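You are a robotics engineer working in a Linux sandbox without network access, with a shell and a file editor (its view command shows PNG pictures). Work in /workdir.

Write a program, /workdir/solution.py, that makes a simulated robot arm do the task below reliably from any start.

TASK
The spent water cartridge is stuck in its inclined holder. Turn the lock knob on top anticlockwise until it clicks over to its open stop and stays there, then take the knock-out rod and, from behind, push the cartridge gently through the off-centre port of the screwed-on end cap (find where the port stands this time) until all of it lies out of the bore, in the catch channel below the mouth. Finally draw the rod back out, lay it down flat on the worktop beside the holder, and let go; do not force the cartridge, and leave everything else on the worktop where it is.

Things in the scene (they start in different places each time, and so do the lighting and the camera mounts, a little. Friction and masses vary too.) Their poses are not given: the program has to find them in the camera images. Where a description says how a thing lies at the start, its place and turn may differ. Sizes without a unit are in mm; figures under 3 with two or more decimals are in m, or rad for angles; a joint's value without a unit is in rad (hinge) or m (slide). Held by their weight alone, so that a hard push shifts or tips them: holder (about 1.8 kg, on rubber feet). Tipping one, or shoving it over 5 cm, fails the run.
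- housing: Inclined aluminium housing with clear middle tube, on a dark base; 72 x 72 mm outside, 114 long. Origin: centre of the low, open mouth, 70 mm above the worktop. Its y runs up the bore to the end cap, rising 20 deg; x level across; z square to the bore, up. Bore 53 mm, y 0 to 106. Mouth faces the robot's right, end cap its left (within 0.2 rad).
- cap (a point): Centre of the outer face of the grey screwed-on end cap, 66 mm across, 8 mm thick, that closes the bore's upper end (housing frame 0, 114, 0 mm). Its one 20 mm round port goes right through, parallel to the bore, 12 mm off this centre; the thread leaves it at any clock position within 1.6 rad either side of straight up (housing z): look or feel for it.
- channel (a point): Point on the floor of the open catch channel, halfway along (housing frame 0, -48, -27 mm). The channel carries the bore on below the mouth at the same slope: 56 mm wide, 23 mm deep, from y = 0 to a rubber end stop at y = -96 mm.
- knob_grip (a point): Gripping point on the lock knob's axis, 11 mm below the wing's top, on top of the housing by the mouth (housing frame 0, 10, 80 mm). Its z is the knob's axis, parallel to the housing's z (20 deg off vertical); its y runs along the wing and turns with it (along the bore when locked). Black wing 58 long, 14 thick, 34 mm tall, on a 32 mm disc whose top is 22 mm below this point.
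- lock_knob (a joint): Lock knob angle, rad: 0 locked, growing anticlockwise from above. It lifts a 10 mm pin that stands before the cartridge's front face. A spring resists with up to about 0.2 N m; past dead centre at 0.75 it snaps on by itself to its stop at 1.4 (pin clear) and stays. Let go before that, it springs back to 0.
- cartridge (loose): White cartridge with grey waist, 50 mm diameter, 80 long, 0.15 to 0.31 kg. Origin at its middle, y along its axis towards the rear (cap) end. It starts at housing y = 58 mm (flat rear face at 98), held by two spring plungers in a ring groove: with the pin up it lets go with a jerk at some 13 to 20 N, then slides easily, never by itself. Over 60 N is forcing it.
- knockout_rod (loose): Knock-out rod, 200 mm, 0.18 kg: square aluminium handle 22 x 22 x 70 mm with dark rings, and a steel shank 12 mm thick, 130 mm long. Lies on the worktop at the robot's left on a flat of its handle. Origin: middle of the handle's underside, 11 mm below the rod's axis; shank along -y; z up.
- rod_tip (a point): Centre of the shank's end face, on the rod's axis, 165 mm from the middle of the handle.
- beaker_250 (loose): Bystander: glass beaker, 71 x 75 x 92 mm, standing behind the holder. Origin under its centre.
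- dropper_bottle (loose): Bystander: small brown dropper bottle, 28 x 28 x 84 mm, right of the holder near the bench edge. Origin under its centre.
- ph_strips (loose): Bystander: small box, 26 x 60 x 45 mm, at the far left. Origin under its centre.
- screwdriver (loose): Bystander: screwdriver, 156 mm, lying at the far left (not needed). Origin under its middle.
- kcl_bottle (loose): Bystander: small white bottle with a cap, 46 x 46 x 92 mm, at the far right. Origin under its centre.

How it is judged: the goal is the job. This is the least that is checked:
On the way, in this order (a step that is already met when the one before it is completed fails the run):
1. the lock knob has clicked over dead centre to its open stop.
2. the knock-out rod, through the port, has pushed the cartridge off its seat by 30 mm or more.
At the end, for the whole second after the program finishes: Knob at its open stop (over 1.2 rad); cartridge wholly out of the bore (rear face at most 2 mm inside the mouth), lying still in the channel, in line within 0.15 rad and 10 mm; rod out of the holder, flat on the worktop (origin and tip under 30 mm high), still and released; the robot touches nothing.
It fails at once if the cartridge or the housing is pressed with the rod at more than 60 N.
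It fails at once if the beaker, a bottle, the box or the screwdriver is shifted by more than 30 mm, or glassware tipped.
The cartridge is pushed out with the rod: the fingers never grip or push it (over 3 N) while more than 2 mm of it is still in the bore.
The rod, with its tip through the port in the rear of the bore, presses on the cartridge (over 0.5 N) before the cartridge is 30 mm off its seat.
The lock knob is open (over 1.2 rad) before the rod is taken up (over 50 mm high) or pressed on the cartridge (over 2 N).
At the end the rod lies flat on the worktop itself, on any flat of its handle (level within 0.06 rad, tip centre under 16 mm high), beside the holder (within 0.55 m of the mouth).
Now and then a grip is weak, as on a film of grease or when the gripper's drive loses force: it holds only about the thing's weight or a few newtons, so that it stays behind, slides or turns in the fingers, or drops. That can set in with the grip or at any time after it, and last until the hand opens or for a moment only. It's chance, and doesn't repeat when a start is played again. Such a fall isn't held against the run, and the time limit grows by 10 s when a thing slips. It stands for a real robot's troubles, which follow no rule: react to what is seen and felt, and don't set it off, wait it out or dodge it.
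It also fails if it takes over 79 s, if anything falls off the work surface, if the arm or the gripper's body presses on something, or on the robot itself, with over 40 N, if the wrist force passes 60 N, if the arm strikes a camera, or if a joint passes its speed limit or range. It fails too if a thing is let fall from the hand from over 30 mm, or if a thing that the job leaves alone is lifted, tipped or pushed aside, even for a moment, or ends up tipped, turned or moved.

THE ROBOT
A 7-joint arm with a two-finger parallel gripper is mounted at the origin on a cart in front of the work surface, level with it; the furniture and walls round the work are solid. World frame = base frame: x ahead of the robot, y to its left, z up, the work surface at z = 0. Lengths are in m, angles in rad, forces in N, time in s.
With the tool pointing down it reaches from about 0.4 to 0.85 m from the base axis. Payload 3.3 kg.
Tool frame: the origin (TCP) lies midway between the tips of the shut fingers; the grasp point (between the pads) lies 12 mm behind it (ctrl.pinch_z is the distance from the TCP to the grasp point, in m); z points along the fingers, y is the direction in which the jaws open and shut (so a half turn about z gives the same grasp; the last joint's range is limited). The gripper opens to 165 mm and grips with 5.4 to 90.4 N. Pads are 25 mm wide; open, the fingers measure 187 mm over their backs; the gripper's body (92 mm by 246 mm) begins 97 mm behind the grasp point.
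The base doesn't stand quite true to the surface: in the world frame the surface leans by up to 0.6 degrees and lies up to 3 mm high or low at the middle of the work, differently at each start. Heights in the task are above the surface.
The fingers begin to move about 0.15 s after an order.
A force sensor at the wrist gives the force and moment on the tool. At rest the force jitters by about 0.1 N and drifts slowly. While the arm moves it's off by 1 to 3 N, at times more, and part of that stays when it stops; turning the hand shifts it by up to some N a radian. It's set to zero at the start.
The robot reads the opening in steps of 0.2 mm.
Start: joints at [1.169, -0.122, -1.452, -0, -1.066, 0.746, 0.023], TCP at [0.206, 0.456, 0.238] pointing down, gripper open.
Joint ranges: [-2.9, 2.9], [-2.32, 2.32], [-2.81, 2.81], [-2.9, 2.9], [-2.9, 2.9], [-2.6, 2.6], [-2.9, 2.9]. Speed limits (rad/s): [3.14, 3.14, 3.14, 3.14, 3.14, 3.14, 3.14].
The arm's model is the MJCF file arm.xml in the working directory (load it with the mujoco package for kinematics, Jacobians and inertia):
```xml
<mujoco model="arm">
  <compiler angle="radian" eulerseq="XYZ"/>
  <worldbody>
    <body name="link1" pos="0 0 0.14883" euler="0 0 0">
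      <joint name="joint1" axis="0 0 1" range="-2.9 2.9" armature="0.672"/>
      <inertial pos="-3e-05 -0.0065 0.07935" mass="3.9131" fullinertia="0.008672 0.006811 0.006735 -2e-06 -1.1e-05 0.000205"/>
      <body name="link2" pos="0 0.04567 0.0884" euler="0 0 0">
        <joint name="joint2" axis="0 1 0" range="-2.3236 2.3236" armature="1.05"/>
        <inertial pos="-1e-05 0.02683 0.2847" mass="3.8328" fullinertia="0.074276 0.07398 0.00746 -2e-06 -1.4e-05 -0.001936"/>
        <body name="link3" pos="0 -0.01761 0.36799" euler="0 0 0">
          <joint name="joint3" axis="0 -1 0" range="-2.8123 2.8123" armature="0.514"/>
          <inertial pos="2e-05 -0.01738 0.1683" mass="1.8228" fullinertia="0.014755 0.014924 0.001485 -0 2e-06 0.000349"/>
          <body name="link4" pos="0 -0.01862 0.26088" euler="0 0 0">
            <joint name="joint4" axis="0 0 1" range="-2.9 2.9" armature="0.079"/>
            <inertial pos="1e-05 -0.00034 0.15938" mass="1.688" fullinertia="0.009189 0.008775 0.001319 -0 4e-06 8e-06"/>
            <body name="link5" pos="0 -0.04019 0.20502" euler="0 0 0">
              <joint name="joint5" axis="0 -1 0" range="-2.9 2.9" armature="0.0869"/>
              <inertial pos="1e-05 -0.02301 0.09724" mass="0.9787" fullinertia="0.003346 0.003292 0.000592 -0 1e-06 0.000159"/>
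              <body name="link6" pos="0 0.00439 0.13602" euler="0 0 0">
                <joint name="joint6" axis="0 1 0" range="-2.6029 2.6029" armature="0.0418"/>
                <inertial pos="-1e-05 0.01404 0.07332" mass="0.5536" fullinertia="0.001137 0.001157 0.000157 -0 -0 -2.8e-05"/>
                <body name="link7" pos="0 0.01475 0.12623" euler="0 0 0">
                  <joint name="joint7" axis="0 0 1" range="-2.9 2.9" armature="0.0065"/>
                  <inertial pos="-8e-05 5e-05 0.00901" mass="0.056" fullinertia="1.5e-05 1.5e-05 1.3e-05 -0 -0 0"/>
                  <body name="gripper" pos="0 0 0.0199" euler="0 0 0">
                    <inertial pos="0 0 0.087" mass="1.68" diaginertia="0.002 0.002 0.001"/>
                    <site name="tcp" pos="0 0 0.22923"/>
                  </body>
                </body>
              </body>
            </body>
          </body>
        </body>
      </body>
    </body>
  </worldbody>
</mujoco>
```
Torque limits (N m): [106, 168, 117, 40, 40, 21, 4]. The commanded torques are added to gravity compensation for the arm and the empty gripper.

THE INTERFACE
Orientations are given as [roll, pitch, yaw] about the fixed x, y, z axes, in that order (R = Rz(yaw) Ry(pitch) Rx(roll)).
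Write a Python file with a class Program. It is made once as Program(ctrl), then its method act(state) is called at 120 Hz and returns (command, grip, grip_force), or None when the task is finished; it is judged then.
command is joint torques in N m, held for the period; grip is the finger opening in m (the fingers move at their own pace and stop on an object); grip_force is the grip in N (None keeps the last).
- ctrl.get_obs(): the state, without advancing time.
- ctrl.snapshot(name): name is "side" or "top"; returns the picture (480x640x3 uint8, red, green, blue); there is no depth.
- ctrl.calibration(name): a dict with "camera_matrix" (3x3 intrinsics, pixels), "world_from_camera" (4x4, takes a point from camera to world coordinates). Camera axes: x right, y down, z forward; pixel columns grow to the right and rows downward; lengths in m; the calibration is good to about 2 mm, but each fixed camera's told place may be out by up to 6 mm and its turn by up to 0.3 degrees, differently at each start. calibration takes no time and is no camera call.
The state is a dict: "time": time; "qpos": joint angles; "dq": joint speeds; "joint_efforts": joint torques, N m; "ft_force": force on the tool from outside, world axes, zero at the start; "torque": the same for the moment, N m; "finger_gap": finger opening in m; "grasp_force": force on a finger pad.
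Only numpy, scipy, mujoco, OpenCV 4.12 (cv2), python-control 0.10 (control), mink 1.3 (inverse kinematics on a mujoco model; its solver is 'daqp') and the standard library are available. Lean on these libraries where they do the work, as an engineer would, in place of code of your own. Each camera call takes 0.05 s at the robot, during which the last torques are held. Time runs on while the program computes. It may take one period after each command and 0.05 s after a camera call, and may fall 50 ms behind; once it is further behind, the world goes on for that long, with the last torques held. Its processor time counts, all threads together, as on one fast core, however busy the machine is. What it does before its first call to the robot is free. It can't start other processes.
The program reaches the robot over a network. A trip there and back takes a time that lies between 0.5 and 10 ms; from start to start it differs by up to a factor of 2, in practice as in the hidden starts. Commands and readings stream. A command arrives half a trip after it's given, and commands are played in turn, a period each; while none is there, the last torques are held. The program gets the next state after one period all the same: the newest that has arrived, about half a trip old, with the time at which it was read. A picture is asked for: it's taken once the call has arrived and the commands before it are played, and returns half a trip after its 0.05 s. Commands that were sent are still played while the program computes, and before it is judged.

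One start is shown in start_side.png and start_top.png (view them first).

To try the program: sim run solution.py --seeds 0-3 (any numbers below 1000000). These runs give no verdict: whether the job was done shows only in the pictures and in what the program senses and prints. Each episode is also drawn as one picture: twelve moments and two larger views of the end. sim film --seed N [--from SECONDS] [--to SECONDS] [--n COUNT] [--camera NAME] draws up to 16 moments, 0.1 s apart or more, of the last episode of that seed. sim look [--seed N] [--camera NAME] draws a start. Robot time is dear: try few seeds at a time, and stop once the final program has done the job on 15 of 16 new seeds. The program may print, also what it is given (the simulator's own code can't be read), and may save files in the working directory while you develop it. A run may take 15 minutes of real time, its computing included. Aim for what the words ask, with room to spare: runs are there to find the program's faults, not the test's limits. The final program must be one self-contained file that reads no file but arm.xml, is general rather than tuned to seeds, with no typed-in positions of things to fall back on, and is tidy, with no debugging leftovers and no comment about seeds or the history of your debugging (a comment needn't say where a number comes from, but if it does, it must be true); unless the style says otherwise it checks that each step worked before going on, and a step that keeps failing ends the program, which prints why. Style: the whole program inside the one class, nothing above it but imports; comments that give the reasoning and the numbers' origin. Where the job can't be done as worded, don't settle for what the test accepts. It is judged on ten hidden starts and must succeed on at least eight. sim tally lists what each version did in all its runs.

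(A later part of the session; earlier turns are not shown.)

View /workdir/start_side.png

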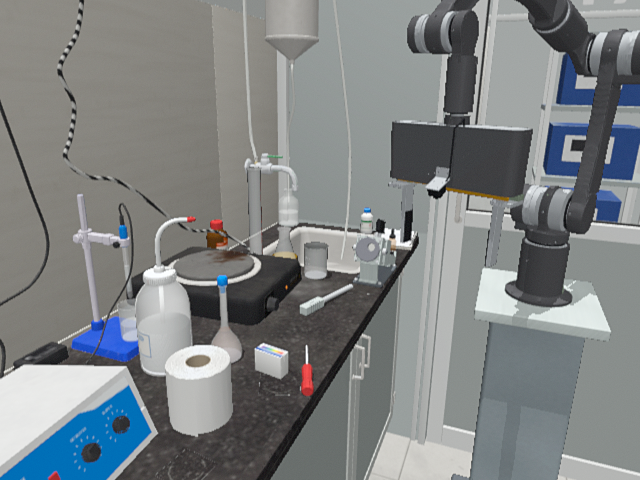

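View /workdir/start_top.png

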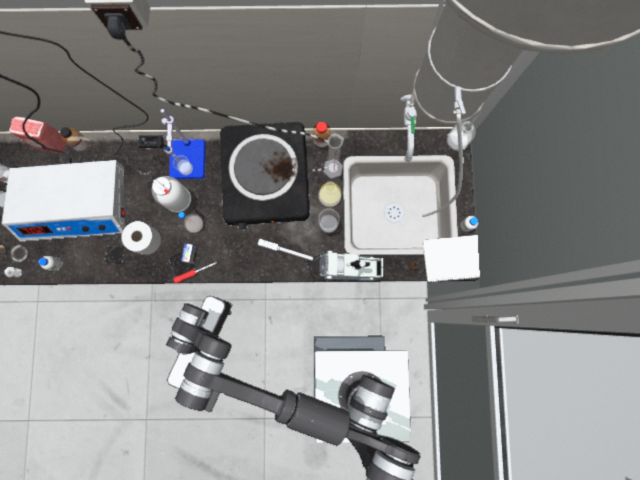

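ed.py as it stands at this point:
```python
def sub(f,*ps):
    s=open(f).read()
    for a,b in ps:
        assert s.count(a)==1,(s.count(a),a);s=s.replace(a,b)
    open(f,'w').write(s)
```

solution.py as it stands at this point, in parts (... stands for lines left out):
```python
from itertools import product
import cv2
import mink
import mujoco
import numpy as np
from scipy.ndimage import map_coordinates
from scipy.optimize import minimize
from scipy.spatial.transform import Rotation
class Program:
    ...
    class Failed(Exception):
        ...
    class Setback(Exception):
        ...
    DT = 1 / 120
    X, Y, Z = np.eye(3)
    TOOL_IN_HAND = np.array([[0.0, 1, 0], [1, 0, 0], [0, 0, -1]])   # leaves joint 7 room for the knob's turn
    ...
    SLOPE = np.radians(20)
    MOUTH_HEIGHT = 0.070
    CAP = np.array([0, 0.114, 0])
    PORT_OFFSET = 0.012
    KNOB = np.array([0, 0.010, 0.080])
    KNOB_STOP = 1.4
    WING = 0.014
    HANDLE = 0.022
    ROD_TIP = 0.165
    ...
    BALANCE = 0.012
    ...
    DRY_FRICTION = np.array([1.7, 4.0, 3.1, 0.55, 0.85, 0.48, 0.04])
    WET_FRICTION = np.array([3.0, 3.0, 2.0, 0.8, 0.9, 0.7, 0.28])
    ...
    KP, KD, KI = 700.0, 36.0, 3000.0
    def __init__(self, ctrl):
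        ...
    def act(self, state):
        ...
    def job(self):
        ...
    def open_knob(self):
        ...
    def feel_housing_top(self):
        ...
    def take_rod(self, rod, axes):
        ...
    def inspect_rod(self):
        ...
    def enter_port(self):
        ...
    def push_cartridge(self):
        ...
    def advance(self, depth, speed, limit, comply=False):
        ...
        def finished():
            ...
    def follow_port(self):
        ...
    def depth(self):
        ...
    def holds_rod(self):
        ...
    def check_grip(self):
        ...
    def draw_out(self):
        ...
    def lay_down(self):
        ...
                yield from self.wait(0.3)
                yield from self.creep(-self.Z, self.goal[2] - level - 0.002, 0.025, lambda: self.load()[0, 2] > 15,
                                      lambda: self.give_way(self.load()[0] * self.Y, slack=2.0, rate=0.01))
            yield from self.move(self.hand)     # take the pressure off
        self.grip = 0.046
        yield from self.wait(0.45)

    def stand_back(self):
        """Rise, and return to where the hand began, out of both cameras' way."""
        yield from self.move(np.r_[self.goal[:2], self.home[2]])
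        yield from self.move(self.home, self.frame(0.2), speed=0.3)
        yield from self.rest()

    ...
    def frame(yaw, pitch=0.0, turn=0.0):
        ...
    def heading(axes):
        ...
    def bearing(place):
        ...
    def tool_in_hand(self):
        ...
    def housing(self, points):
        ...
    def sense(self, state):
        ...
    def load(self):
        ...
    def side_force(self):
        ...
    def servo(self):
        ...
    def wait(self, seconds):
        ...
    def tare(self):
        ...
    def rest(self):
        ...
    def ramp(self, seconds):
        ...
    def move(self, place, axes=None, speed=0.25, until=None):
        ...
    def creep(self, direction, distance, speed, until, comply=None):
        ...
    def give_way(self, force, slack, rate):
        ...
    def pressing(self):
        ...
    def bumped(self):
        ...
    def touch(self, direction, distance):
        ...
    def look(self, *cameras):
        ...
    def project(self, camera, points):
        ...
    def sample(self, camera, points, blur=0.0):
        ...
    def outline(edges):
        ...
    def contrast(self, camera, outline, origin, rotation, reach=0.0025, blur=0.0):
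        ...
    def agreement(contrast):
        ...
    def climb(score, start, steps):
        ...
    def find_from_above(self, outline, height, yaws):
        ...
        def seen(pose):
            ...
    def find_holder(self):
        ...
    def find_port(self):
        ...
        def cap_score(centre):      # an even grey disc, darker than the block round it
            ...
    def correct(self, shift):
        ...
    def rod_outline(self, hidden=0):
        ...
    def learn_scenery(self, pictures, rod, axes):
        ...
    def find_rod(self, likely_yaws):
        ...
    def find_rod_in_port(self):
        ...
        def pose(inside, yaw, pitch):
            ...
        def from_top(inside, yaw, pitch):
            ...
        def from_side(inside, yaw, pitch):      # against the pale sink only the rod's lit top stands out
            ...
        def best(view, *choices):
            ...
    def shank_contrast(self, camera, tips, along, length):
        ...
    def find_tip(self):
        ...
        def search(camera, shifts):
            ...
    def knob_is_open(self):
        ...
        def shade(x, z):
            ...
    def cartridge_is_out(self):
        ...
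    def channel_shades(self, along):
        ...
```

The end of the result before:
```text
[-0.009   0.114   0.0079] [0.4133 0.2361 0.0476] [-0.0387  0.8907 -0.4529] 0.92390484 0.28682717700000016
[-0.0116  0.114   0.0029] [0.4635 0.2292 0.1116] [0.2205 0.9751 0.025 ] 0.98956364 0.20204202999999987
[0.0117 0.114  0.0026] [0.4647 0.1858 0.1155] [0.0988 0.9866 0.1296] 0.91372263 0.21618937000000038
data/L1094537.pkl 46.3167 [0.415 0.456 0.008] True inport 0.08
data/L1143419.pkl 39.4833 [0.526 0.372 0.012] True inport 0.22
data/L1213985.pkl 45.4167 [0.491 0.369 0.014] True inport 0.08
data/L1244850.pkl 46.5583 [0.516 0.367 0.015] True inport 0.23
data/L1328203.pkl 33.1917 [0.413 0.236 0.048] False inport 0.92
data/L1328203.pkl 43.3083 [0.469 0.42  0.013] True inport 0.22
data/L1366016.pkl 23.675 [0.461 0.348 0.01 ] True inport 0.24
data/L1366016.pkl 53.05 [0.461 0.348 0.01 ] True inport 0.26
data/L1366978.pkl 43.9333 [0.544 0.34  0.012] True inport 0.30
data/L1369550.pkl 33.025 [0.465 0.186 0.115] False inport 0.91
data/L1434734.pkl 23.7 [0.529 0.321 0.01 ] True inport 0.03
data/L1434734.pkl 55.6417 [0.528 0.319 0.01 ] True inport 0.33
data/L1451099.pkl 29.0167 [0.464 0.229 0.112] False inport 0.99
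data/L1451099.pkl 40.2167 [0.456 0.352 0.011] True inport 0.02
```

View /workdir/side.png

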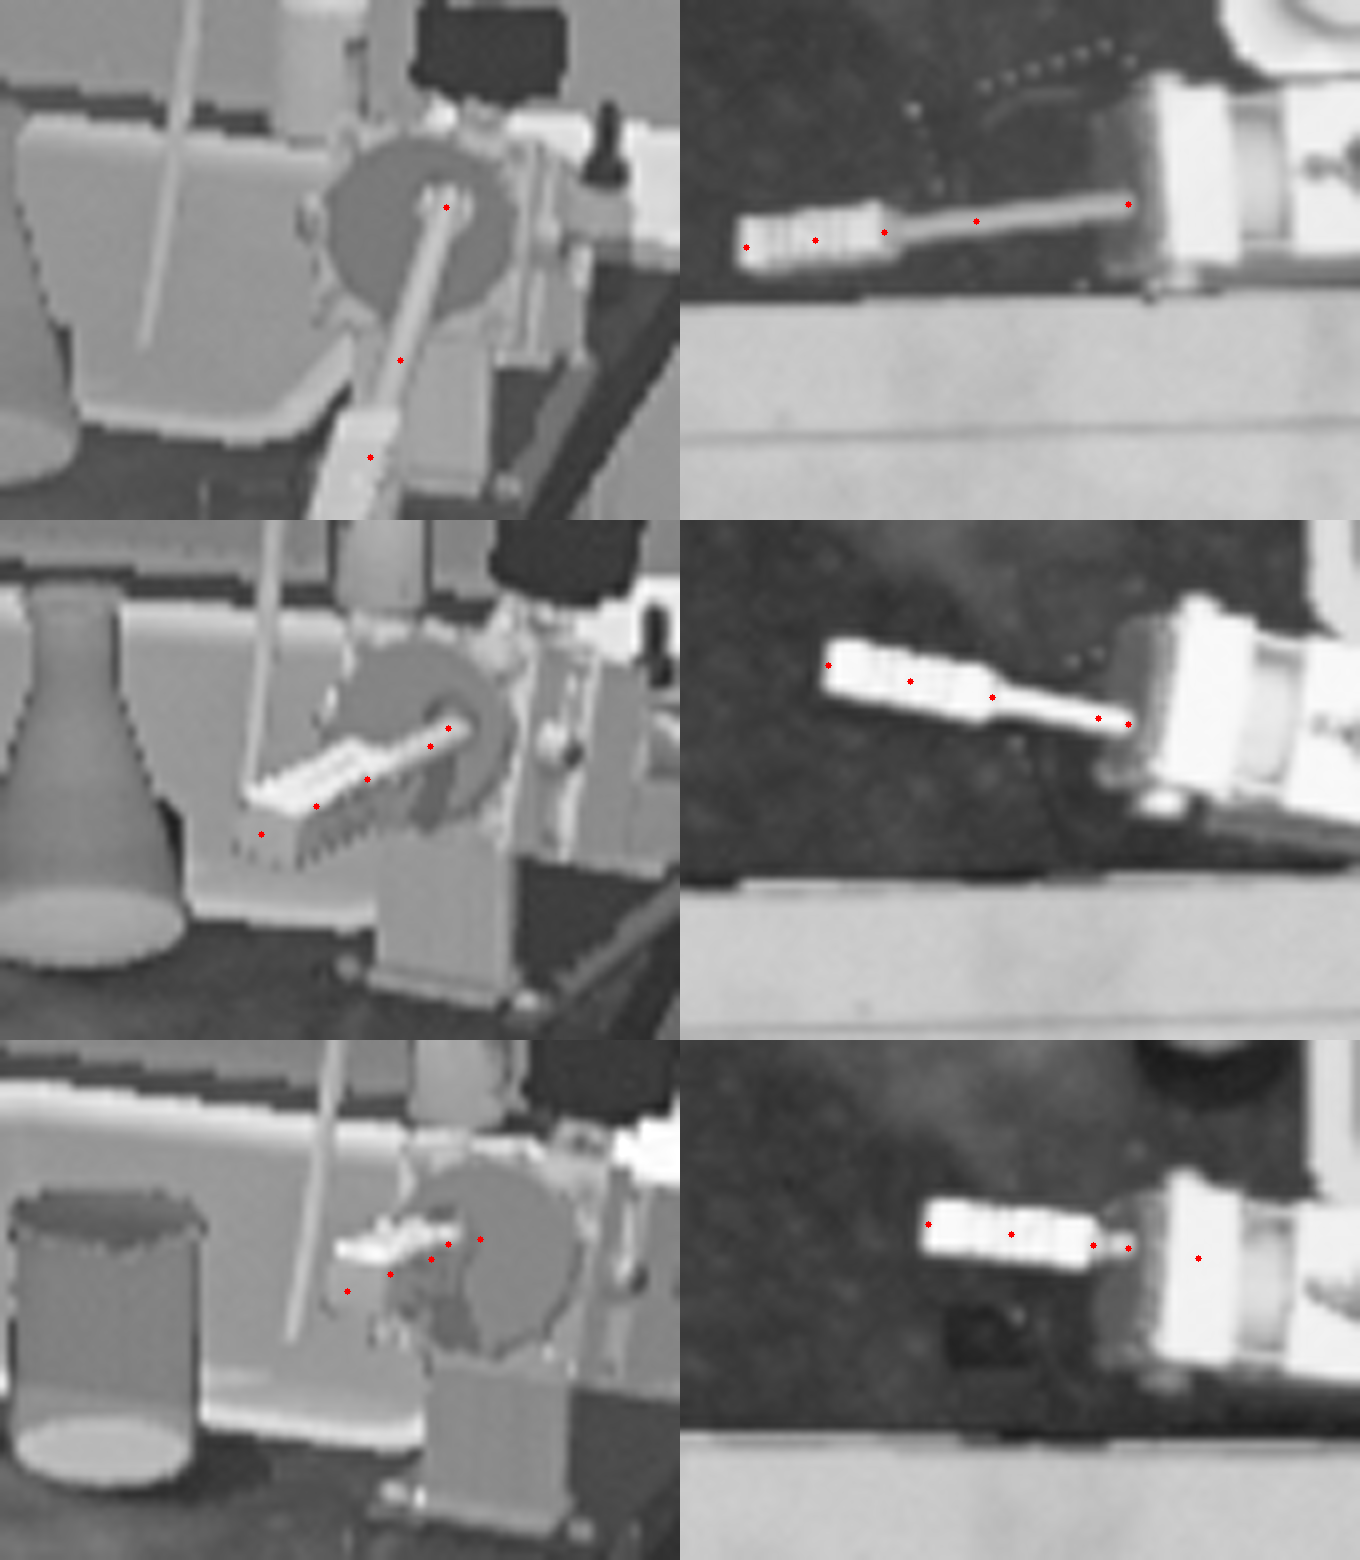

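```bash
cd /workdir; cat solution.py dev.part > dev.py; sim run dev.py --seeds 9,10 | grep -v -e shank -e above -e correct; awk 'length>120' solution.py; wc -l solution.py
```

```bash
cd /workdir; sed -n 1,325p solution.py
```

```text
seed 9: ran (46.95 s, 0.91 s of it while the program computed)
  peaks (forces smoothed over 0.04 s; joint_speed as a share of its limit): {'wrist_N': 6.49, 'joint_speed': 0.55}
  printed:
    log 1369550
    13.8 rod [0.5286 0.4558 0.0114] [0.2824 0.9593 0.    ] True
    tip [ 0.     -0.001   0.0045]
    adv (0.011,) False depth 0.0110 peak 0.8 F 0.0
    adv (0.031,) False depth 0.0311 peak 4.9 F -0.1
    adv (0.12,) False depth 0.1204 peak 4.9 F 0.0
    adv (0.137,) True depth 0.1284 peak 5.2 F 5.2
    INJECT 29.45
    inport [0.4654 0.1877 0.1157] [0.1086 0.9856 0.1296] 0.9319428
    33.0 rod [0.4654 0.1877 0.1157] [0.1086 0.9856 0.1296] False
    36.9 s: the rod was left hanging in the port; backing off to look again.
    45.2 rod [0.5305 0.4572 0.0114] [0.2737 0.9618 0.    ] True
    Done.
seed 10: ran (44.91 s, 0.88 s of it while the program computed)
  peaks (forces smoothed over 0.04 s; joint_speed as a share of its limit): {'wrist_N': 7.53, 'joint_speed': 0.6}
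  printed:
    log 1328203
    13.4 rod [0.4677 0.4148 0.0134] [0.0748 0.9972 0.    ] True
    tip [ 0.     -0.0005  0.0015]
    adv (0.011,) False depth 0.0111 peak 0.3 F -0.0
    adv (0.031,) False depth 0.0310 peak 5.3 F 0.0
    adv (0.12,) False depth 0.1202 peak 5.3 F -0.0
    adv (0.137,) True depth 0.1275 peak 5.4 F 5.4
    INJECT 29.9583
    inport [0.4133 0.2361 0.0476] [-0.0387  0.8907 -0.4529] 0.91707426
    33.3 rod [0.4133 0.2361 0.0476] [-0.0387  0.8907 -0.4529] False
    37.3 s: the rod was left hanging in the port; backing off to look again.
    43.2 rod [0.4692 0.409  0.0134] [0.096  0.9954 0.    ] True
    Done.
seed 9 drawn, picture: /workdir/pics/film_34_9.png
seed 10 drawn, picture: /workdir/pics/film_34_10.png
2 run
704 solution.py
```

```text
from itertools import product

import cv2
import mink
import mujoco
import numpy as np
from scipy.ndimage import map_coordinates
from scipy.optimize import minimize
from scipy.spatial.transform import Rotation


class Program:
    """Unlock the holder, push the cartridge out with the rod, and put the rod back.

    The cameras place things to about 15 mm, but the shank has only 4 mm of play in the port. So the
    pictures supply what is relative (headings, the port on its cap), and the hand feels the rest:
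    the knob's axis while it turns it, then the housing's top.

    The steps are generators that yield one torque command per period. The "hand" is the grasp point.
    Its frame is laid like the housing's and the rod's: x across the jaws, y from the rod's tip to its
    handle, z from the fingers up to the wrist.
    """

    class Failed(Exception):
        """The job cannot go on; the message says why."""

    class Setback(Exception):
        """A step with the rod went wrong, which a fresh grip may cure."""

    DT = 1 / 120
    X, Y, Z = np.eye(3)
    TOOL_IN_HAND = np.array([[0.0, 1, 0], [1, 0, 0], [0, 0, -1]])   # leaves joint 7 room for the knob's turn

    # From the task's description; points are in the housing frame.
    SLOPE = np.radians(20)
    MOUTH_HEIGHT = 0.070
    CAP = np.array([0, 0.114, 0])
    PORT_OFFSET = 0.012
    KNOB = np.array([0, 0.010, 0.080])
    KNOB_STOP = 1.4
    WING = 0.014
    HANDLE = 0.022
    ROD_TIP = 0.165

    # From the handle's middle towards the tip; found from the wrist's moment with the rod in hand.
    BALANCE = 0.012

    # Joint friction (N m, N m s/rad), fitted to a slow sweep of the arm in free air.
    DRY_FRICTION = np.array([1.7, 4.0, 3.1, 0.55, 0.85, 0.48, 0.04])
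    WET_FRICTION = np.array([3.0, 3.0, 2.0, 0.8, 0.9, 0.7, 0.28])
    # PID per unit inertia, 26 rad/s; stable on a model of the arm with backlash and 10 ms of delay.
    KP, KD, KI = 700.0, 36.0, 3000.0

    def __init__(self, ctrl):
        self.ctrl = ctrl
        self.model = mujoco.MjModel.from_xml_path("arm.xml")
        self.arm = mujoco.MjData(self.model)
        self.plan = mink.Configuration(self.model)
        self.tool_task = mink.FrameTask("tcp", "site", position_cost=1.0, orientation_cost=0.3)
        self.posture_task = mink.PostureTask(self.model, cost=5e-3, gain=0.01)
        self.limits = [mink.ConfigurationLimit(self.model),
                       mink.VelocityLimit(self.model, {f"joint{i}": 2.4 for i in range(1, 8)})]
        self.lever = self.model.site("tcp").pos[2] - ctrl.pinch_z      # wrist sensor to grasp point

        self.camera = {name: ctrl.calibration(name) for name in ("top", "side")}
        self.camera_shift = {name: np.zeros(3) for name in self.camera}
        self.image, self.scenery = {}, {}

        self.wrench, self.wrench_zero = np.zeros(6), np.zeros(6)
        self.half_turn = 0.0                    # 0 or pi: either turn of the gripper gives the same grasp
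        self.state = ctrl.get_obs()
        self.sense(self.state)
        self.plan.update(self.state["qpos"])
        self.posture_task.set_target(self.state["qpos"])
        self.goal, self.goal_axes = self.hand.copy(), self.hand_axes.copy()
        self.speed, self.integral = np.zeros(7), np.zeros(7)
        self.grip, self.grip_force = self.state["finger_gap"], 30.0
        self.home = self.hand.copy()

        self.mouth = self.yaw = self.axes = None    # the housing frame
        self.port = None                        # in the housing frame
        self.tip = None                         # the held rod's tip, in the hand's frame
        self.worktop = 0.0                      # its height; felt anew beside the rod at each grasp
        self.berth = self.berth_axes = None     # the hand's pose for laying the rod down
        self.rubber = None                      # brightness of the bare end stop
        self.peak = 0.0                         # greatest force along the rod
        self.at_port = self.unseated = self.felt_stop = False
        self.steps = self.job()

    def act(self, state):
        self.sense(state)
        try:
            return next(self.steps), self.grip, self.grip_force
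        except StopIteration:
            print("Done.")
        except self.Failed as failure:
            print(f"Giving up: {failure}.")
        return None

    # ------------------------------------------------------------------ the job

    def job(self):
        yield from self.rest()
        self.look("top", "side")
        first_pictures = dict(self.image)
        self.find_holder()
        self.find_port()
        yield from self.open_knob()
        yield from self.feel_housing_top()

        # The first pictures are still good for the rod, and touch has now corrected the cameras.
        yield from self.rest()
        self.image.update(first_pictures)
        rod, rod_axes, _ = self.find_rod(np.arange(-0.8, 0.81, 0.08))
        self.learn_scenery(first_pictures, rod, rod_axes)
        # The rod goes back to its own place, known to be free, but with its tip 50 mm clear of the cap.
        tip_clearance = (rod - self.ROD_TIP * rod_axes[:, 1] - self.housing(self.CAP))[1]
        self.berth = rod + (max(0.05 - tip_clearance, 0) - self.BALANCE) * rod_axes[:, 1]
        self.berth_axes = rod_axes

        ejected = False
        for _ in range(5):
            try:
                yield from self.take_rod(rod, rod_axes)
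                if not ejected:
                    yield from self.inspect_rod()
                    yield from self.enter_port()
                    yield from self.push_cartridge()
            except self.Setback as setback:
                print(f"{self.state['time']:.1f} s: {setback}; backing off to look again.")
            yield from self.draw_out()
            yield from self.lay_down()
            yield from self.stand_back()
            self.look("top", "side")
            if not self.knob_is_open():
                raise self.Failed("the knob has not stayed open")
            ejected = self.cartridge_is_out()
            rod, rod_axes, flat = self.find_rod(self.heading(self.berth_axes) + np.arange(-0.16, 0.17, 0.08))
            if ejected and flat:
                return
        raise self.Failed("the rod will not lie flat" if ejected else "the cartridge is not out after five tries")

    def open_knob(self):
        """Turn the knob with a yielding hand, and learn from the hand's path where its axis is."""
        up = self.axes[:, 2]
        normals, offsets, angle = [], [], 0.0
        for _ in range(3):
            # 2 mm high keeps the fingertips well off the disc while the worktop's height is unknown.
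            knob = self.housing(self.KNOB) + 0.002 * up
            self.grip, self.grip_force = 0.06, 25.0
            yield from self.move(knob + 0.05 * up, self.frame(self.yaw, self.SLOPE, angle), speed=0.3)
            yield from self.tare()
            if (yield from self.move(knob, speed=0.06, until=self.bumped)):
                raise self.Failed("the fingers met something on the way down to the knob")

            # Some 5 N sideways up here would rock the holder, so the jaws close slowly and the hand gives way.
            yield from self.tare()
            for opening in np.r_[np.linspace(0.05, 0.008, 120), np.zeros(50)]:
                self.grip = opening
                self.give_way(self.side_force() * self.X, slack=0.3, rate=0.008)
                yield self.servo()
            travel = self.KNOB_STOP - 0.02 - angle      # the spring does the last of it
            for s in np.r_[self.ramp(0.3 + 1.8 * abs(travel)), np.ones(20)]:
                self.goal_axes = self.frame(self.yaw, self.SLOPE, angle + s * travel)
                self.give_way(self.side_force(), slack=0.5, rate=0.006)
                self.give_way(self.load()[0] * self.Z, slack=2.0, rate=0.0005)
                if abs(self.state["finger_gap"] - self.WING) < 0.001:
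                    # With the pads flat on the wing, the plane midway between them holds the knob's axis.
                    normals.append(self.hand_axes[:, 0])
                    offsets.append(self.hand_axes[:, 0] @ (self.hand - knob))
                yield self.servo()

            self.grip = 0.07      # wider than the wing is long, in case it springs back
            yield from self.wait(0.4)
            yield from self.move(self.goal + 0.06 * up)
            yield from self.rest()
            self.look("side")
            angle = self.KNOB_STOP if self.knob_is_open() else 0.0
            # Two of those planes fix the axis only if they cross at a good angle (here over 0.8 rad).
            if angle and normals and (np.array(normals) @ normals[0]).min() < 0.7:
                across = self.axes[:, :2]
                self.correct(across @ np.linalg.lstsq(np.array(normals) @ across, offsets, rcond=None)[0])
                return
            print(f"{self.state['time']:.1f} s: the knob slipped in the fingers; gripping it again.")
        raise self.Failed("the knob could not be held and turned to its open stop")

    def feel_housing_top(self):
        """Touch the rear block, next to the cap, with the shut fingers to learn the port's height."""
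        up = self.axes[:, 2]
        expected = self.housing([0, 0.091, 0.036 + self.ctrl.pinch_z])
        self.grip = 0.0
        yield from self.move(expected + 0.06 * up, self.axes)
        yield from self.move(expected + 0.013 * up, speed=0.08)
        if not (yield from self.touch(-up, 0.028)):
            raise self.Failed("the housing's top is not where it was seen")
        self.correct(up * (up @ (self.hand - expected)))
        yield from self.move(self.goal + 0.04 * self.Z)

    def take_rod(self, rod, axes):
        """Grip the handle at the rod's balance point, where its weight does not twist it in the fingers."""
        place, up = rod - self.BALANCE * axes[:, 1], axes[:, 2]
        in_port = place[2] > self.worktop + 0.03
        # Joint 7 stands at about pi/2 + bearing - heading; near its limit the hand is turned half round.
        half_turn = np.pi if self.bearing(place) - self.heading(axes) > 1.25 else 0.0
        if half_turn != self.half_turn:
            start = self.half_turn
            for s in self.ramp(2.7):
                self.half_turn = start + s * (half_turn - start)
                yield self.servo()
        self.grip, self.grip_force = 0.046, 80.0
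        yield from self.move(np.r_[place[:2], max(0.2, place[2] + 0.05)], axes)
        yield from self.tare()
        if (yield from self.move(place + 0.008 * up, speed=0.13, until=self.bumped)):
            raise self.Setback("the hand met something on the way down to the rod")
        if in_port:
            place = place - 0.004 * up      # its height is only seen, not felt, and deep is safer than shallow
        else:
            if not (yield from self.touch(-up, 0.02)):
                raise self.Failed("there is no worktop under the rod")
            self.worktop = self.hand[2] - self.ctrl.pinch_z
            place[2] = self.hand[2] + 0.0015
        yield from self.move(place)
        yield from self.tare()
        for opening in np.r_[np.linspace(0.04, 0.018, 40), np.zeros(40)]:
            self.grip = opening
            self.give_way(self.side_force() * self.X, slack=1.0, rate=0.004)
            yield self.servo()
        rise = 0.004 if in_port else self.worktop + self.HANDLE / 2 - self.hand[2]
        self.tip = np.array([0, self.BALANCE - self.ROD_TIP, rise])
        self.at_port = in_port
        self.check_grip()
        if in_port:
            raise self.Setback("the rod was left hanging in the port")
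        yield from self.move(self.goal + 0.03 * self.Z, speed=0.06)

    def inspect_rod(self):
        """Show the shank to both cameras over the bare worktop, to see that it came along unmoved."""
        show = np.r_[self.housing(self.CAP)[:2] + [0.045, 0.08 - self.tip[1]], self.goal[2]]
        yield from self.move(show, self.frame(0), speed=0.15)
        yield from self.rest()
        self.check_grip()
        self.look("top", "side")
        shift = self.find_tip()
        # The shank's lit top makes it look up to 5 mm high, so the height serves only as a check.
        if shift is None or abs(shift[1]) > 0.008 or not -0.005 < shift[2] < 0.009:
            raise self.Setback("the rod moved in the fingers as it was lifted")
        self.tip = self.tip + shift * self.Y

    def enter_port(self):
        """Bring the tip 11 mm in: through the cap, short of the cartridge. If it meets the cap, try round about."""
        yield from self.move(self.housing(self.port + 0.025 * self.Y - self.tip), self.axes, speed=0.13)
        self.at_port = True
        for dx, dz in [(0, 0), (0, 1), (0, -1), (1, 0), (-1, 0)]:
            aim = self.port + 0.0045 * np.array([dx, 0, dz])
            yield from self.move(self.housing(aim + 0.007 * self.Y - self.tip), speed=0.04)
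            yield from self.tare()
            if not (yield from self.advance(0.011, speed=0.015, limit=3.0)):
                self.port = aim
                return
            yield from self.move(self.goal + (self.depth() + 0.009) * self.axes[:, 1], speed=0.04)
        raise self.Setback("the tip did not find the port")

    def push_cartridge(self):
        """Ease the cartridge off its plungers, then slide it down until it is felt to reach the rubber stop."""
        if not self.unseated:
            # Its rear face is 16 mm deep. By 31 mm the force must have risen and fallen again;
            # a force that stays up is the rod sliding back through the fingers.
            self.peak = 0.0
            if (yield from self.advance(0.031, speed=0.008, limit=35.0)):
                raise self.Setback("the cartridge does not give at 35 N")
            if self.peak < 1.5 or self.side_force()[1] > 0.6 * self.peak:
                raise self.Setback("the cartridge was not felt to let go")
            self.unseated = True
        # The stop is 130 mm deep. The fingers would meet the cap at 140, if the rod has slid back.
        blocked = yield from self.advance(0.120, speed=0.04, limit=12.0, comply=True)
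        blocked = blocked or (yield from self.advance(0.137, speed=0.012, limit=5.0, comply=True))
        if not blocked or self.depth() < 0.122:
            raise self.Setback("the end stop was not felt where it should be")
        self.felt_stop = True

    def advance(self, depth, speed, limit, comply=False):
        """Push along the bore until the tip is that deep; returns True if the force limit came first."""
        def finished():
            self.check_grip()
            self.peak = max(self.peak, self.side_force()[1])
            return self.depth() >= depth or self.side_force()[1] > limit

        # Under load the hand trails its goal, which therefore may run up to 30 mm ahead.
        yield from self.creep(-self.axes[:, 1], depth - self.depth() + 0.03, speed, finished,
                              self.follow_port if comply else None)
        return self.depth() < depth

    def follow_port(self):
        """Let the port guide the shank."""
        self.give_way(self.side_force() * self.X, slack=1.0, rate=0.002)
        self.give_way(self.load()[0] * self.Z, slack=3.0, rate=0.002)

    def depth(self):
        """How far the rod's tip is past the cap's outer face."""
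        return (self.housing(self.CAP) - self.hand - self.hand_axes @ self.tip) @ self.axes[:, 1]

    def holds_rod(self):
        return 0.008 < self.state["finger_gap"] < 0.035      # anything from the shank to the handle's diagonal

    def check_grip(self):
        if abs(self.state["finger_gap"] - self.HANDLE) > 0.002:
            raise self.Setback("the handle is not flat between the pads")
        # Only the plungers call for a firm grip; a loose cartridge takes under 1 N to slide.
        if self.state["grasp_force"] < 0.7 * self.grip_force and not (self.unseated and self.at_port):
            raise self.Setback("the grip has gone weak")

    def draw_out(self):
        """Back the rod out along its own axis; stop if it leaves the fingers."""
        if self.at_port:
            yield from self.creep(self.goal_axes[:, 1], self.depth() + 0.03, 0.07,
                                  lambda: not self.holds_rod() or self.side_force()[1] < -12, self.follow_port)
            if self.holds_rod() and self.depth() > 0:
                raise self.Failed("the rod is jammed in the port")
        self.at_port = False

    def lay_down(self):
        """Lower the rod until the worktop is felt, and only then let go."""
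        level = self.worktop + self.ctrl.pinch_z
        if self.holds_rod() and self.goal[2] > level + 0.006:
            # First to 70 mm, where even a rod tipped handle-down is still clear of the worktop.
```

```bash
cd /workdir; python - <<'E'
from ed import sub
sub('solution.py',
("""            self.peak = 0.0
            if (yield""","""            # Only after an interrupted push may it already be loose, with no force to feel.
            untouched, self.pushed, self.peak = not self.pushed, True, 0.0
            if (yield"""),
("if self.peak < 1.5 or self.side_force()[1] > 0.6 * self.peak:","if (untouched and self.peak < 1.5) or self.side_force()[1] > max(2.0, 0.6 * self.peak):"),
("self.at_port = self.unseated =","self.at_port = self.pushed = self.unseated ="),
("""            if ejected and flat:
""","""            # A rod that fell elsewhere may be propped on something or at the edge, so it is laid down anew.
            if ejected and flat and np.linalg.norm(rod - self.BALANCE * rod_axes[:, 1] - self.berth) < 0.035:
"""),
("""            raise self.Setback("the hand met""","""            yield from self.move(self.hand + 0.02 * up)
            raise self.Setback("the hand met"""))
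s=open('solution.py').read()
a=s.index('    def lay_down');b=s.index('    def stand_back')
s=s[:a]+'''    def lay_down(self):
        """Carry the rod to its place, lower it until the worktop is felt, and only then let go."""
        level = self.worktop + self.ctrl.pinch_z
        if self.holds_rod() and self.goal[2] > level + 0.006:
            # At 70 mm even a rod tipped handle-down is still clear of the worktop.
            yield from self.move(np.r_[self.berth[:2], min(self.goal[2], level + 0.07)], self.berth_axes, speed=0.15)
            yield from self.lower(level)
        self.grip = 0.046
        yield from self.wait(0.45)

    def lower(self, level):
        """Go down to the hand's height at the worktop, slowly for the last 8 mm, until the rod rests."""
        def landed():
            return self.pressing() or not self.holds_rod()

        yield from self.tare()
        if not (yield from self.creep(-self.Z, self.goal[2] - level - 0.008, 0.06, landed)):
            yield from self.creep(-self.Z, 0.018, 0.015, landed)
        if self.holds_rod() and self.hand[2] > level + 0.006:
            # One end landed early, so the rod has turned. A light grip lets the worktop turn it back.
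            self.grip_force = 8.0
            yield from self.wait(0.3)
            yield from self.creep(-self.Z, self.goal[2] - level - 0.002, 0.025, lambda: self.load()[0, 2] > 15,
                                  lambda: self.give_way(self.load()[0] * self.Y, slack=2.0, rate=0.01))
        yield from self.move(self.hand)     # take the pressure off

'''+s[b:]
open('solution.py','w').write(s)
E
cat > ends.py <<'E'
import cv2,glob,sys,os
R=[]
for s in range(int(sys.argv[1]),int(sys.argv[2])+1):
    a=cv2.imread(max(glob.glob(f'pics/film_*_{s}.png'),key=os.path.getmtime))
    a=cv2.convertScaleAbs(cv2.resize(cv2.hconcat([a[850:970,150:450],a[865:985,820:1000]]),None,fx=2,fy=2,interpolation=cv2.INTER_CUBIC),alpha=1.3);cv2.putText(a,str(s),(5,232),0,.7,(0,0,255),2);R.append(a)
cv2.imwrite('z.png',cv2.vconcat([cv2.hconcat(R[i:i+2]) for i in range(0,len(R),2)]))
E
sim run solution.py --seeds 100-107 | grep -v drawn; python ends.py 100 107
```

View /workdir/z.png

```text
seed 100: ran (38.78 s, 0.38 s of it while the program computed)
  peaks (forces smoothed over 0.04 s; joint_speed as a share of its limit): {'wrist_N': 5.53, 'joint_speed': 0.6}
  printed:
    Done.
seed 101: ran (38.86 s, 0.39 s of it while the program computed)
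  peaks (forces smoothed over 0.04 s; joint_speed as a share of its limit): {'wrist_N': 5.95, 'joint_speed': 0.55}
  printed:
    Done.
seed 102: ran (38.93 s, 0.42 s of it while the program computed)
  peaks (forces smoothed over 0.04 s; joint_speed as a share of its limit): {'wrist_N': 5.43, 'joint_speed': 0.51}
  printed:
    Done.
seed 103: ran (38.36 s, 0.33 s of it while the program computed)
  peaks (forces smoothed over 0.04 s; joint_speed as a share of its limit): {'wrist_N': 5.67, 'joint_speed': 0.5}
  printed:
    Done.
seed 104: ran (38.99 s, 0.37 s of it while the program computed)
  peaks (forces smoothed over 0.04 s; joint_speed as a share of its limit): {'wrist_N': 8.88, 'joint_speed': 0.51}
  printed:
    Done.
seed 105: ran (38.13 s, 0.32 s of it while the program computed)
  peaks (forces smoothed over 0.04 s; joint_speed as a share of its limit): {'wrist_N': 6.42, 'joint_speed': 0.51}
  printed:
    Done.
seed 106: ran (46.45 s, 0.36 s of it while the program computed)
  peaks (forces smoothed over 0.04 s; joint_speed as a share of its limit): {'wrist_N': 5.6, 'joint_speed': 0.52}
  printed:
    18.6 s: the grip has gone weak; backing off to look again.
    Done.
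seed 107: ran (38.63 s, 0.33 s of it while the program computed)
  peaks (forces smoothed over 0.04 s; joint_speed as a share of its limit): {'wrist_N': 5.52, 'joint_speed': 0.54}
  printed:
    Done.
8 run
```

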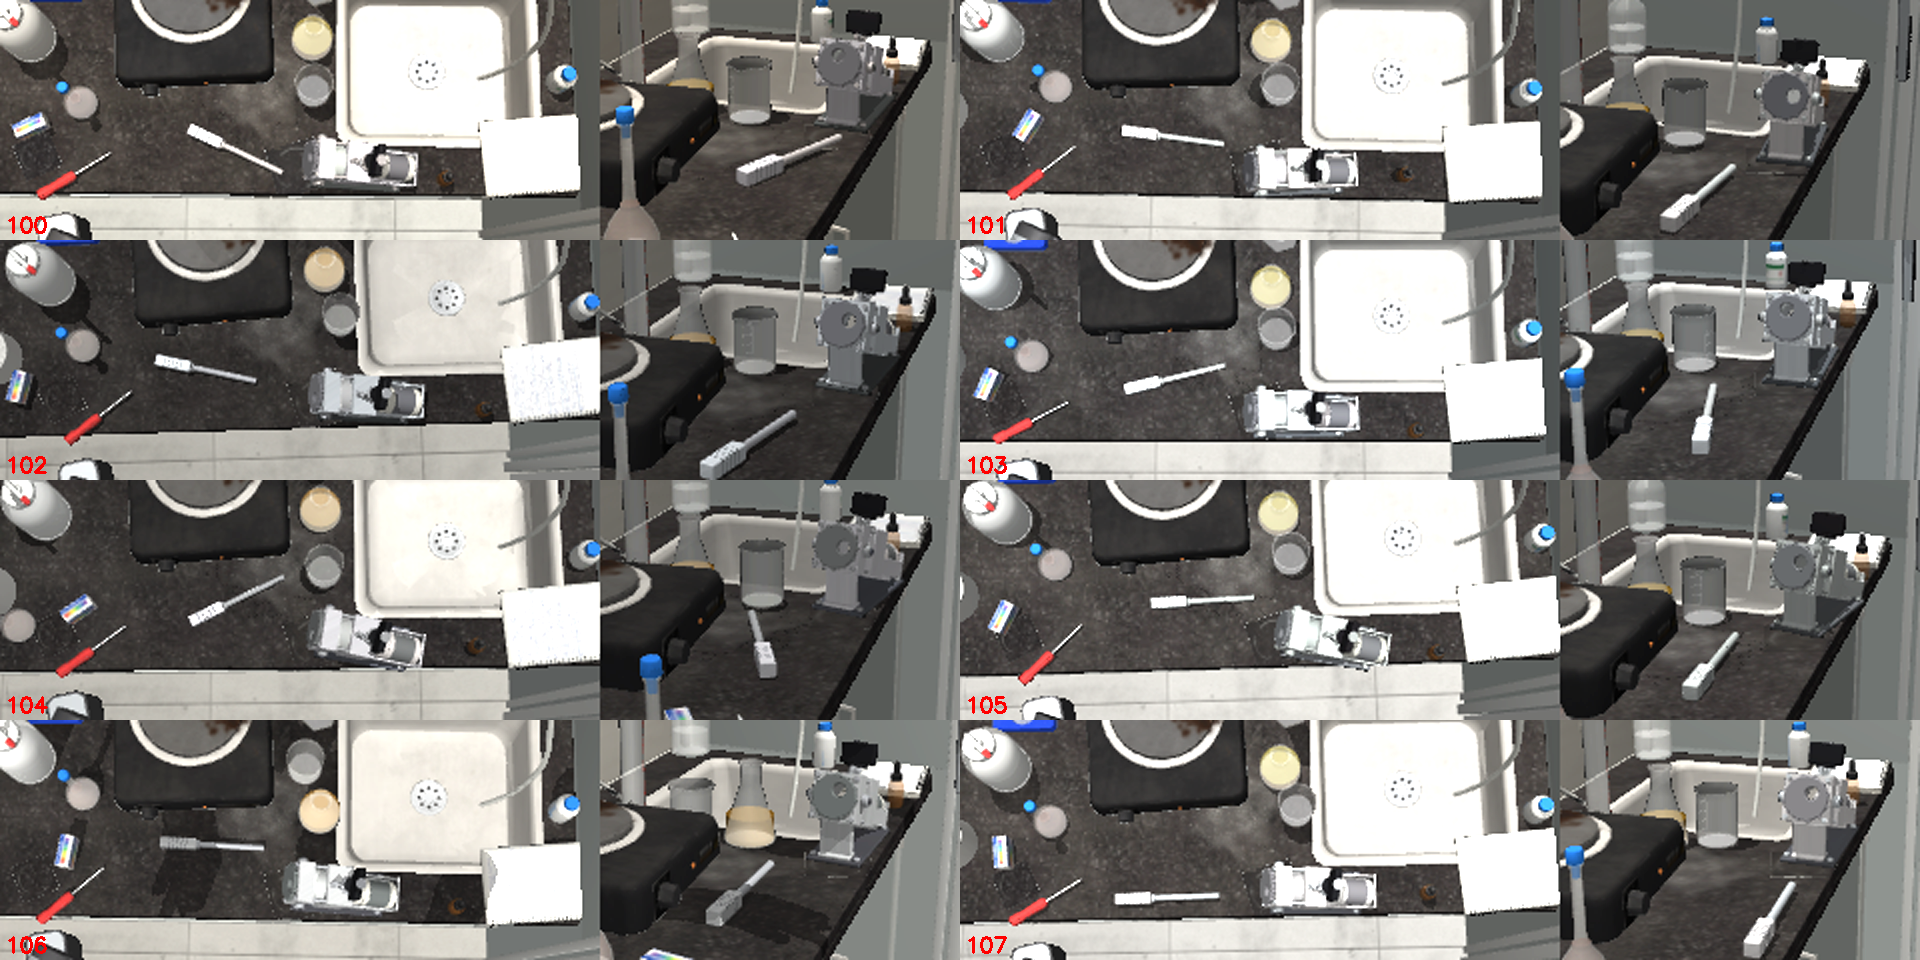

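```bash
cd /workdir; sim run solution.py --seeds 108-115 | grep -v drawn; python ends.py 108 115
```

View /workdir/z.png

```text
seed 108: ran (39.1 s, 0.33 s of it while the program computed)
  peaks (forces smoothed over 0.04 s; joint_speed as a share of its limit): {'wrist_N': 6.28, 'joint_speed': 0.61}
  printed:
    Done.
seed 109: ran (38.83 s, 0.33 s of it while the program computed)
  peaks (forces smoothed over 0.04 s; joint_speed as a share of its limit): {'wrist_N': 8.85, 'joint_speed': 0.6}
  printed:
    Done.
seed 110: ran (38.53 s, 0.37 s of it while the program computed)
  peaks (forces smoothed over 0.04 s; joint_speed as a share of its limit): {'wrist_N': 5.97, 'joint_speed': 0.53}
  printed:
    Done.
seed 111: ran (38.41 s, 0.34 s of it while the program computed)
  peaks (forces smoothed over 0.04 s; joint_speed as a share of its limit): {'wrist_N': 6.15, 'joint_speed': 0.54}
  printed:
    Done.
seed 112: ran (38.37 s, 0.31 s of it while the program computed)
  peaks (forces smoothed over 0.04 s; joint_speed as a share of its limit): {'wrist_N': 8.48, 'joint_speed': 0.49}
  printed:
    Done.
seed 113: ran (38.3 s, 0.33 s of it while the program computed)
  peaks (forces smoothed over 0.04 s; joint_speed as a share of its limit): {'wrist_N': 5.28, 'joint_speed': 0.61}
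  printed:
    Done.
seed 114: ran (39.08 s, 0.35 s of it while the program computed)
  peaks (forces smoothed over 0.04 s; joint_speed as a share of its limit): {'wrist_N': 6.27, 'joint_speed': 0.53}
  printed:
    Done.
seed 115: ran (39.06 s, 0.33 s of it while the program computed)
  peaks (forces smoothed over 0.04 s; joint_speed as a share of its limit): {'wrist_N': 6.69, 'joint_speed': 0.54}
  printed:
    Done.
8 run
```

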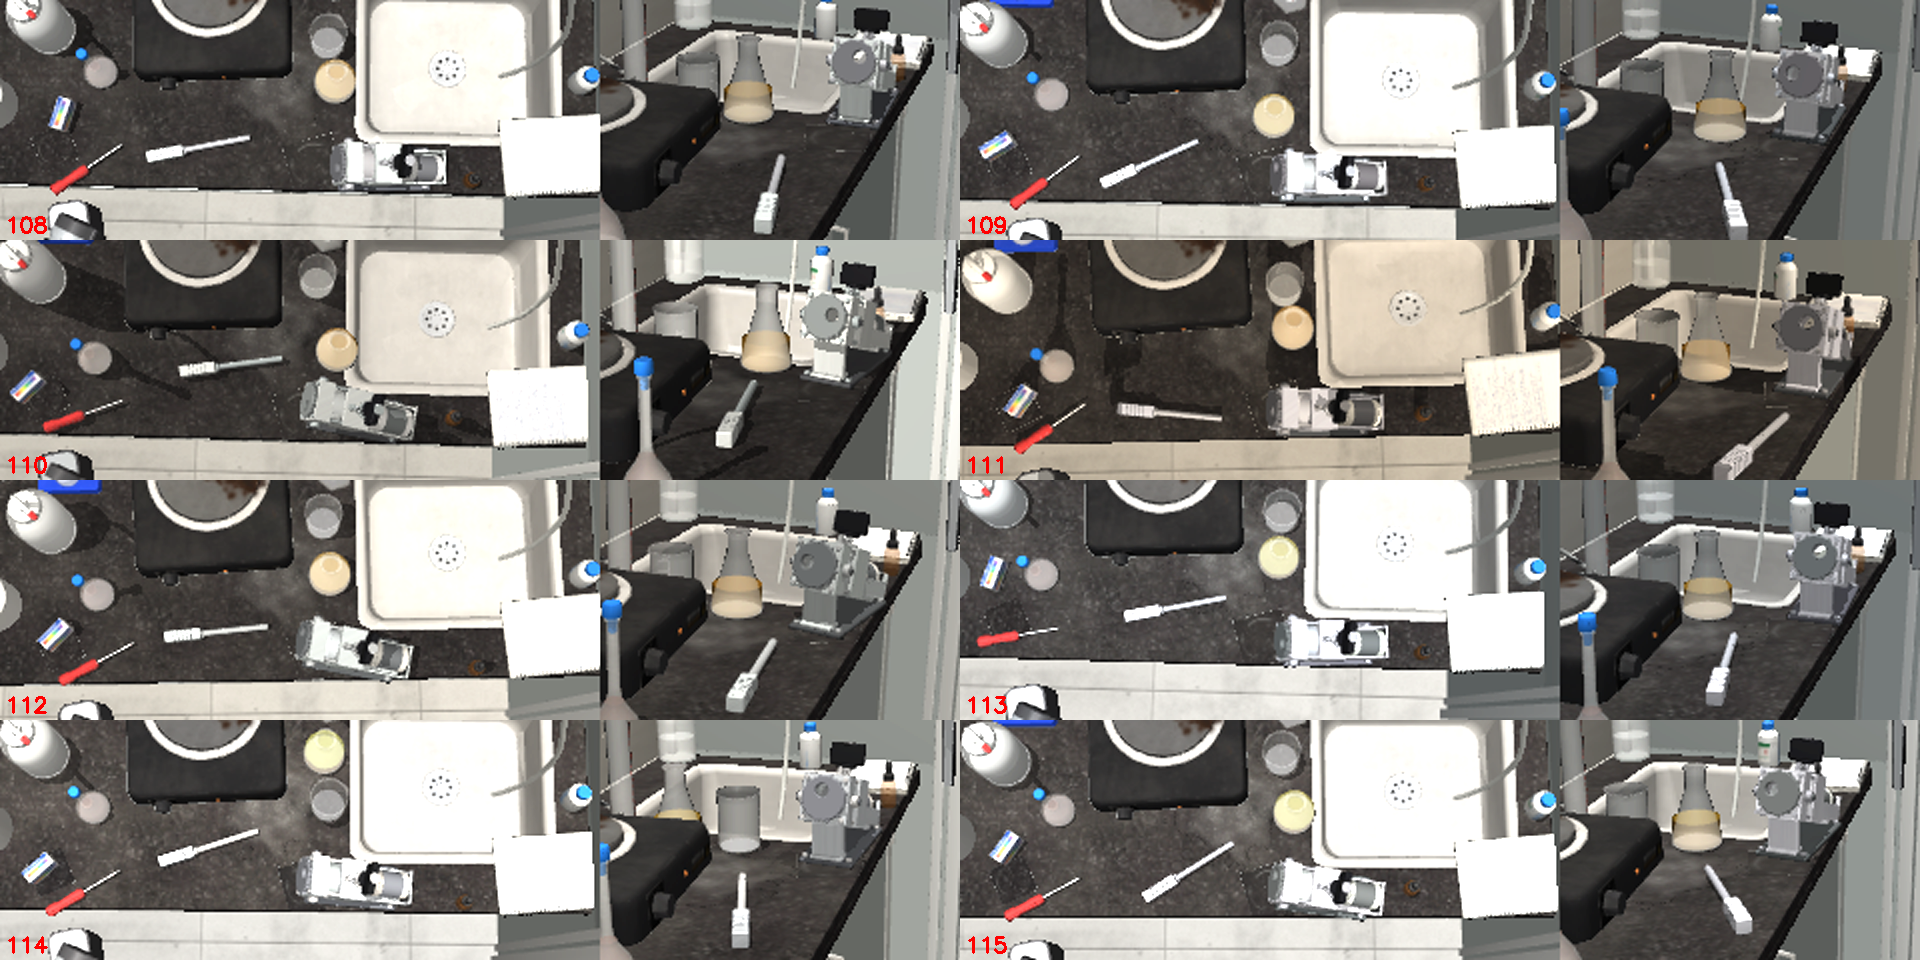

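```bash
cd /workdir; python - <<'E'
import pickle,glob,cv2,numpy as np
R=[]
for f in sorted(glob.glob('data/L*.pkl')):
    P=pickle.load(open(f,'rb'))['P'];R.append(cv2.resize((abs(P[0]['image']['top']-P[-1]['image']['top'])*3)[150:300,160:490].clip(0,255).astype('u1'),None,fx=1.7,fy=1.7))
cv2.imwrite('z.png',cv2.vconcat([cv2.hconcat(R[i:i+3]) for i in range(0,12,3)]))
E
sim tally | tail -30; grep -n -i -e seed -e pickle -e 'open(' solution.py
```

View /workdir/z.png

```text
version 1, grab.py: 12 runs, on seeds 0-11; peak wrist force 1 N, highest fall 0 mm, largest shift of a thing to be left alone 0 mm
version 2, idn.py: 1 runs, on seeds 0; peak wrist force 3 N, highest fall 0 mm, largest shift of a thing to be left alone 0 mm
version 3, dev.py: 1 runs, on seeds 0; peak wrist force 49 N, highest fall 1 mm, largest shift of a thing to be left alone 0 mm
version 4, dev.py: 1 runs, on seeds 11; peak wrist force 6 N, highest fall 2 mm, largest shift of a thing to be left alone 0 mm
version 5, dev.py: 5 runs, on seeds 1-5; peak wrist force 10 N, highest fall 6 mm, largest shift of a thing to be left alone 0 mm
version 6, dev.py: 5 runs, on seeds 6-10; peak wrist force 13 N, highest fall 794 mm, largest shift of a thing to be left alone 2 mm
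version 7, dev.py: 4 runs, on seeds 6-7,9-10; peak wrist force 13 N, highest fall 44 mm, largest shift of a thing to be left alone 0 mm
version 8, dev.py: 3 runs, on seeds 6,9-10; peak wrist force 9 N, highest fall 44 mm, largest shift of a thing to be left alone 0 mm
version 9, dev.py: 2 runs, on seeds 9-10; peak wrist force 8 N, highest fall 40 mm, largest shift of a thing to be left alone 0 mm
version 10, solution.py as it stands: 16 runs, on seeds 100-115; peak wrist force 9 N, highest fall 2 mm, largest shift of a thing to be left alone 0 mm
135:            if not self.knob_is_open():
179:            angle = self.KNOB_STOP if self.knob_is_open() else 0.0
695:    def knob_is_open(self):
```

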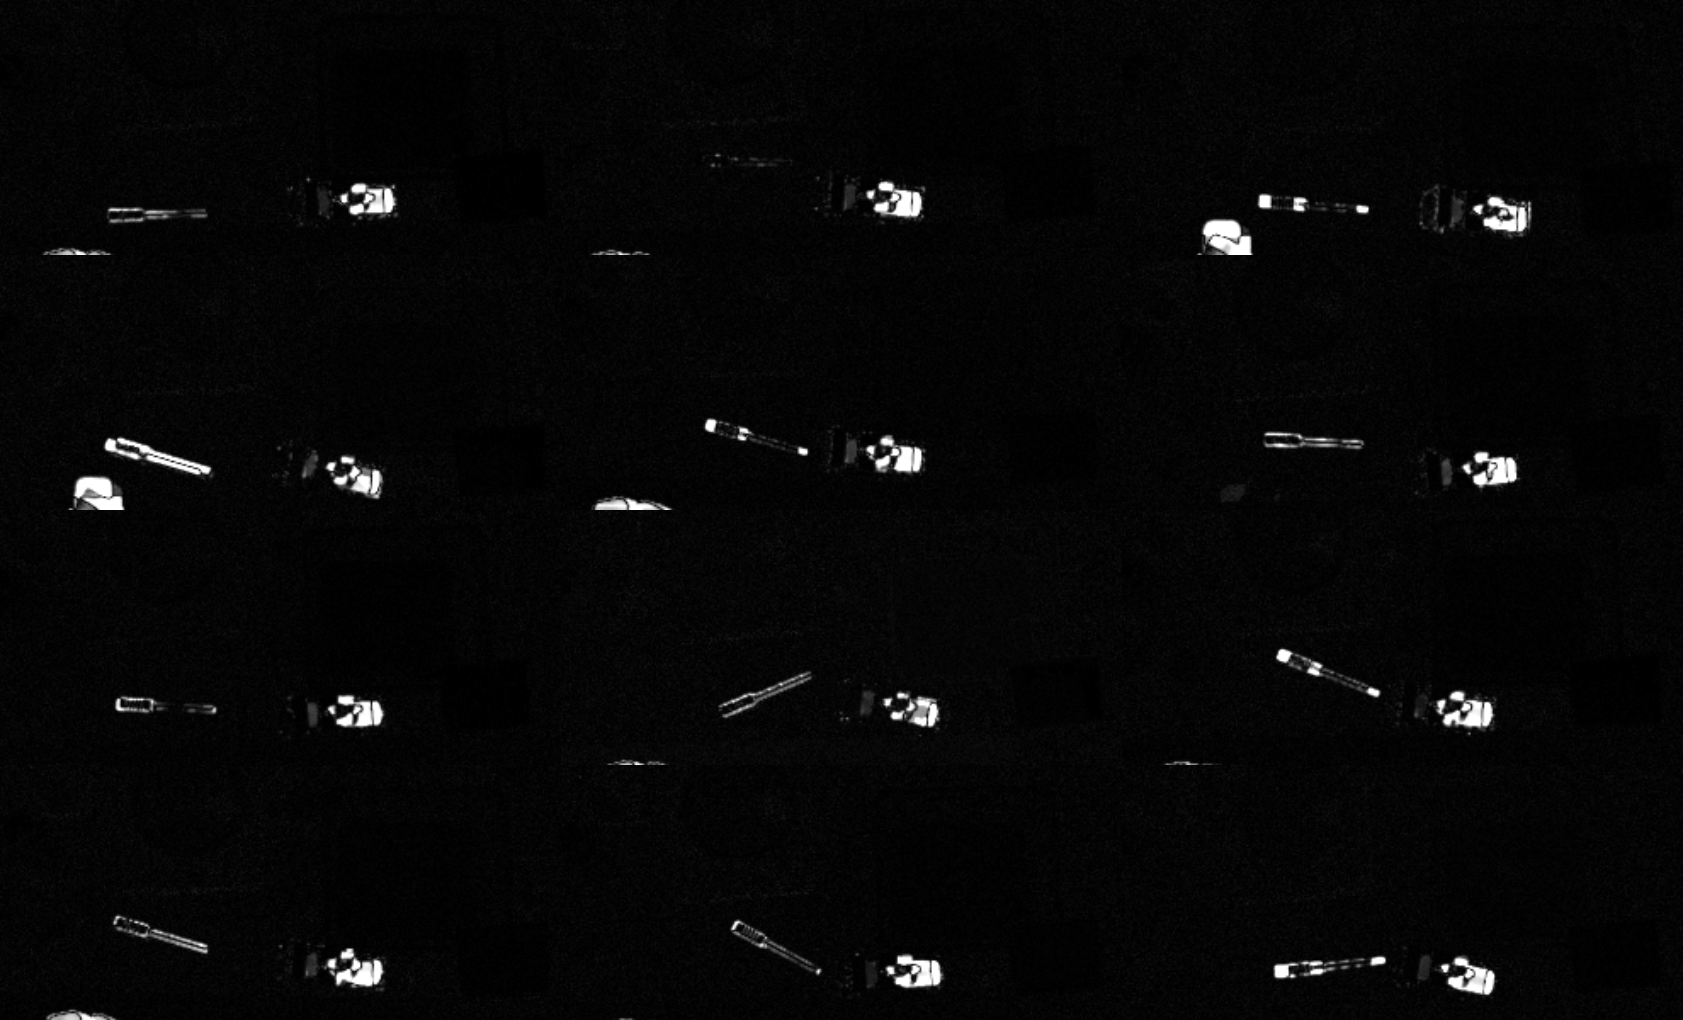

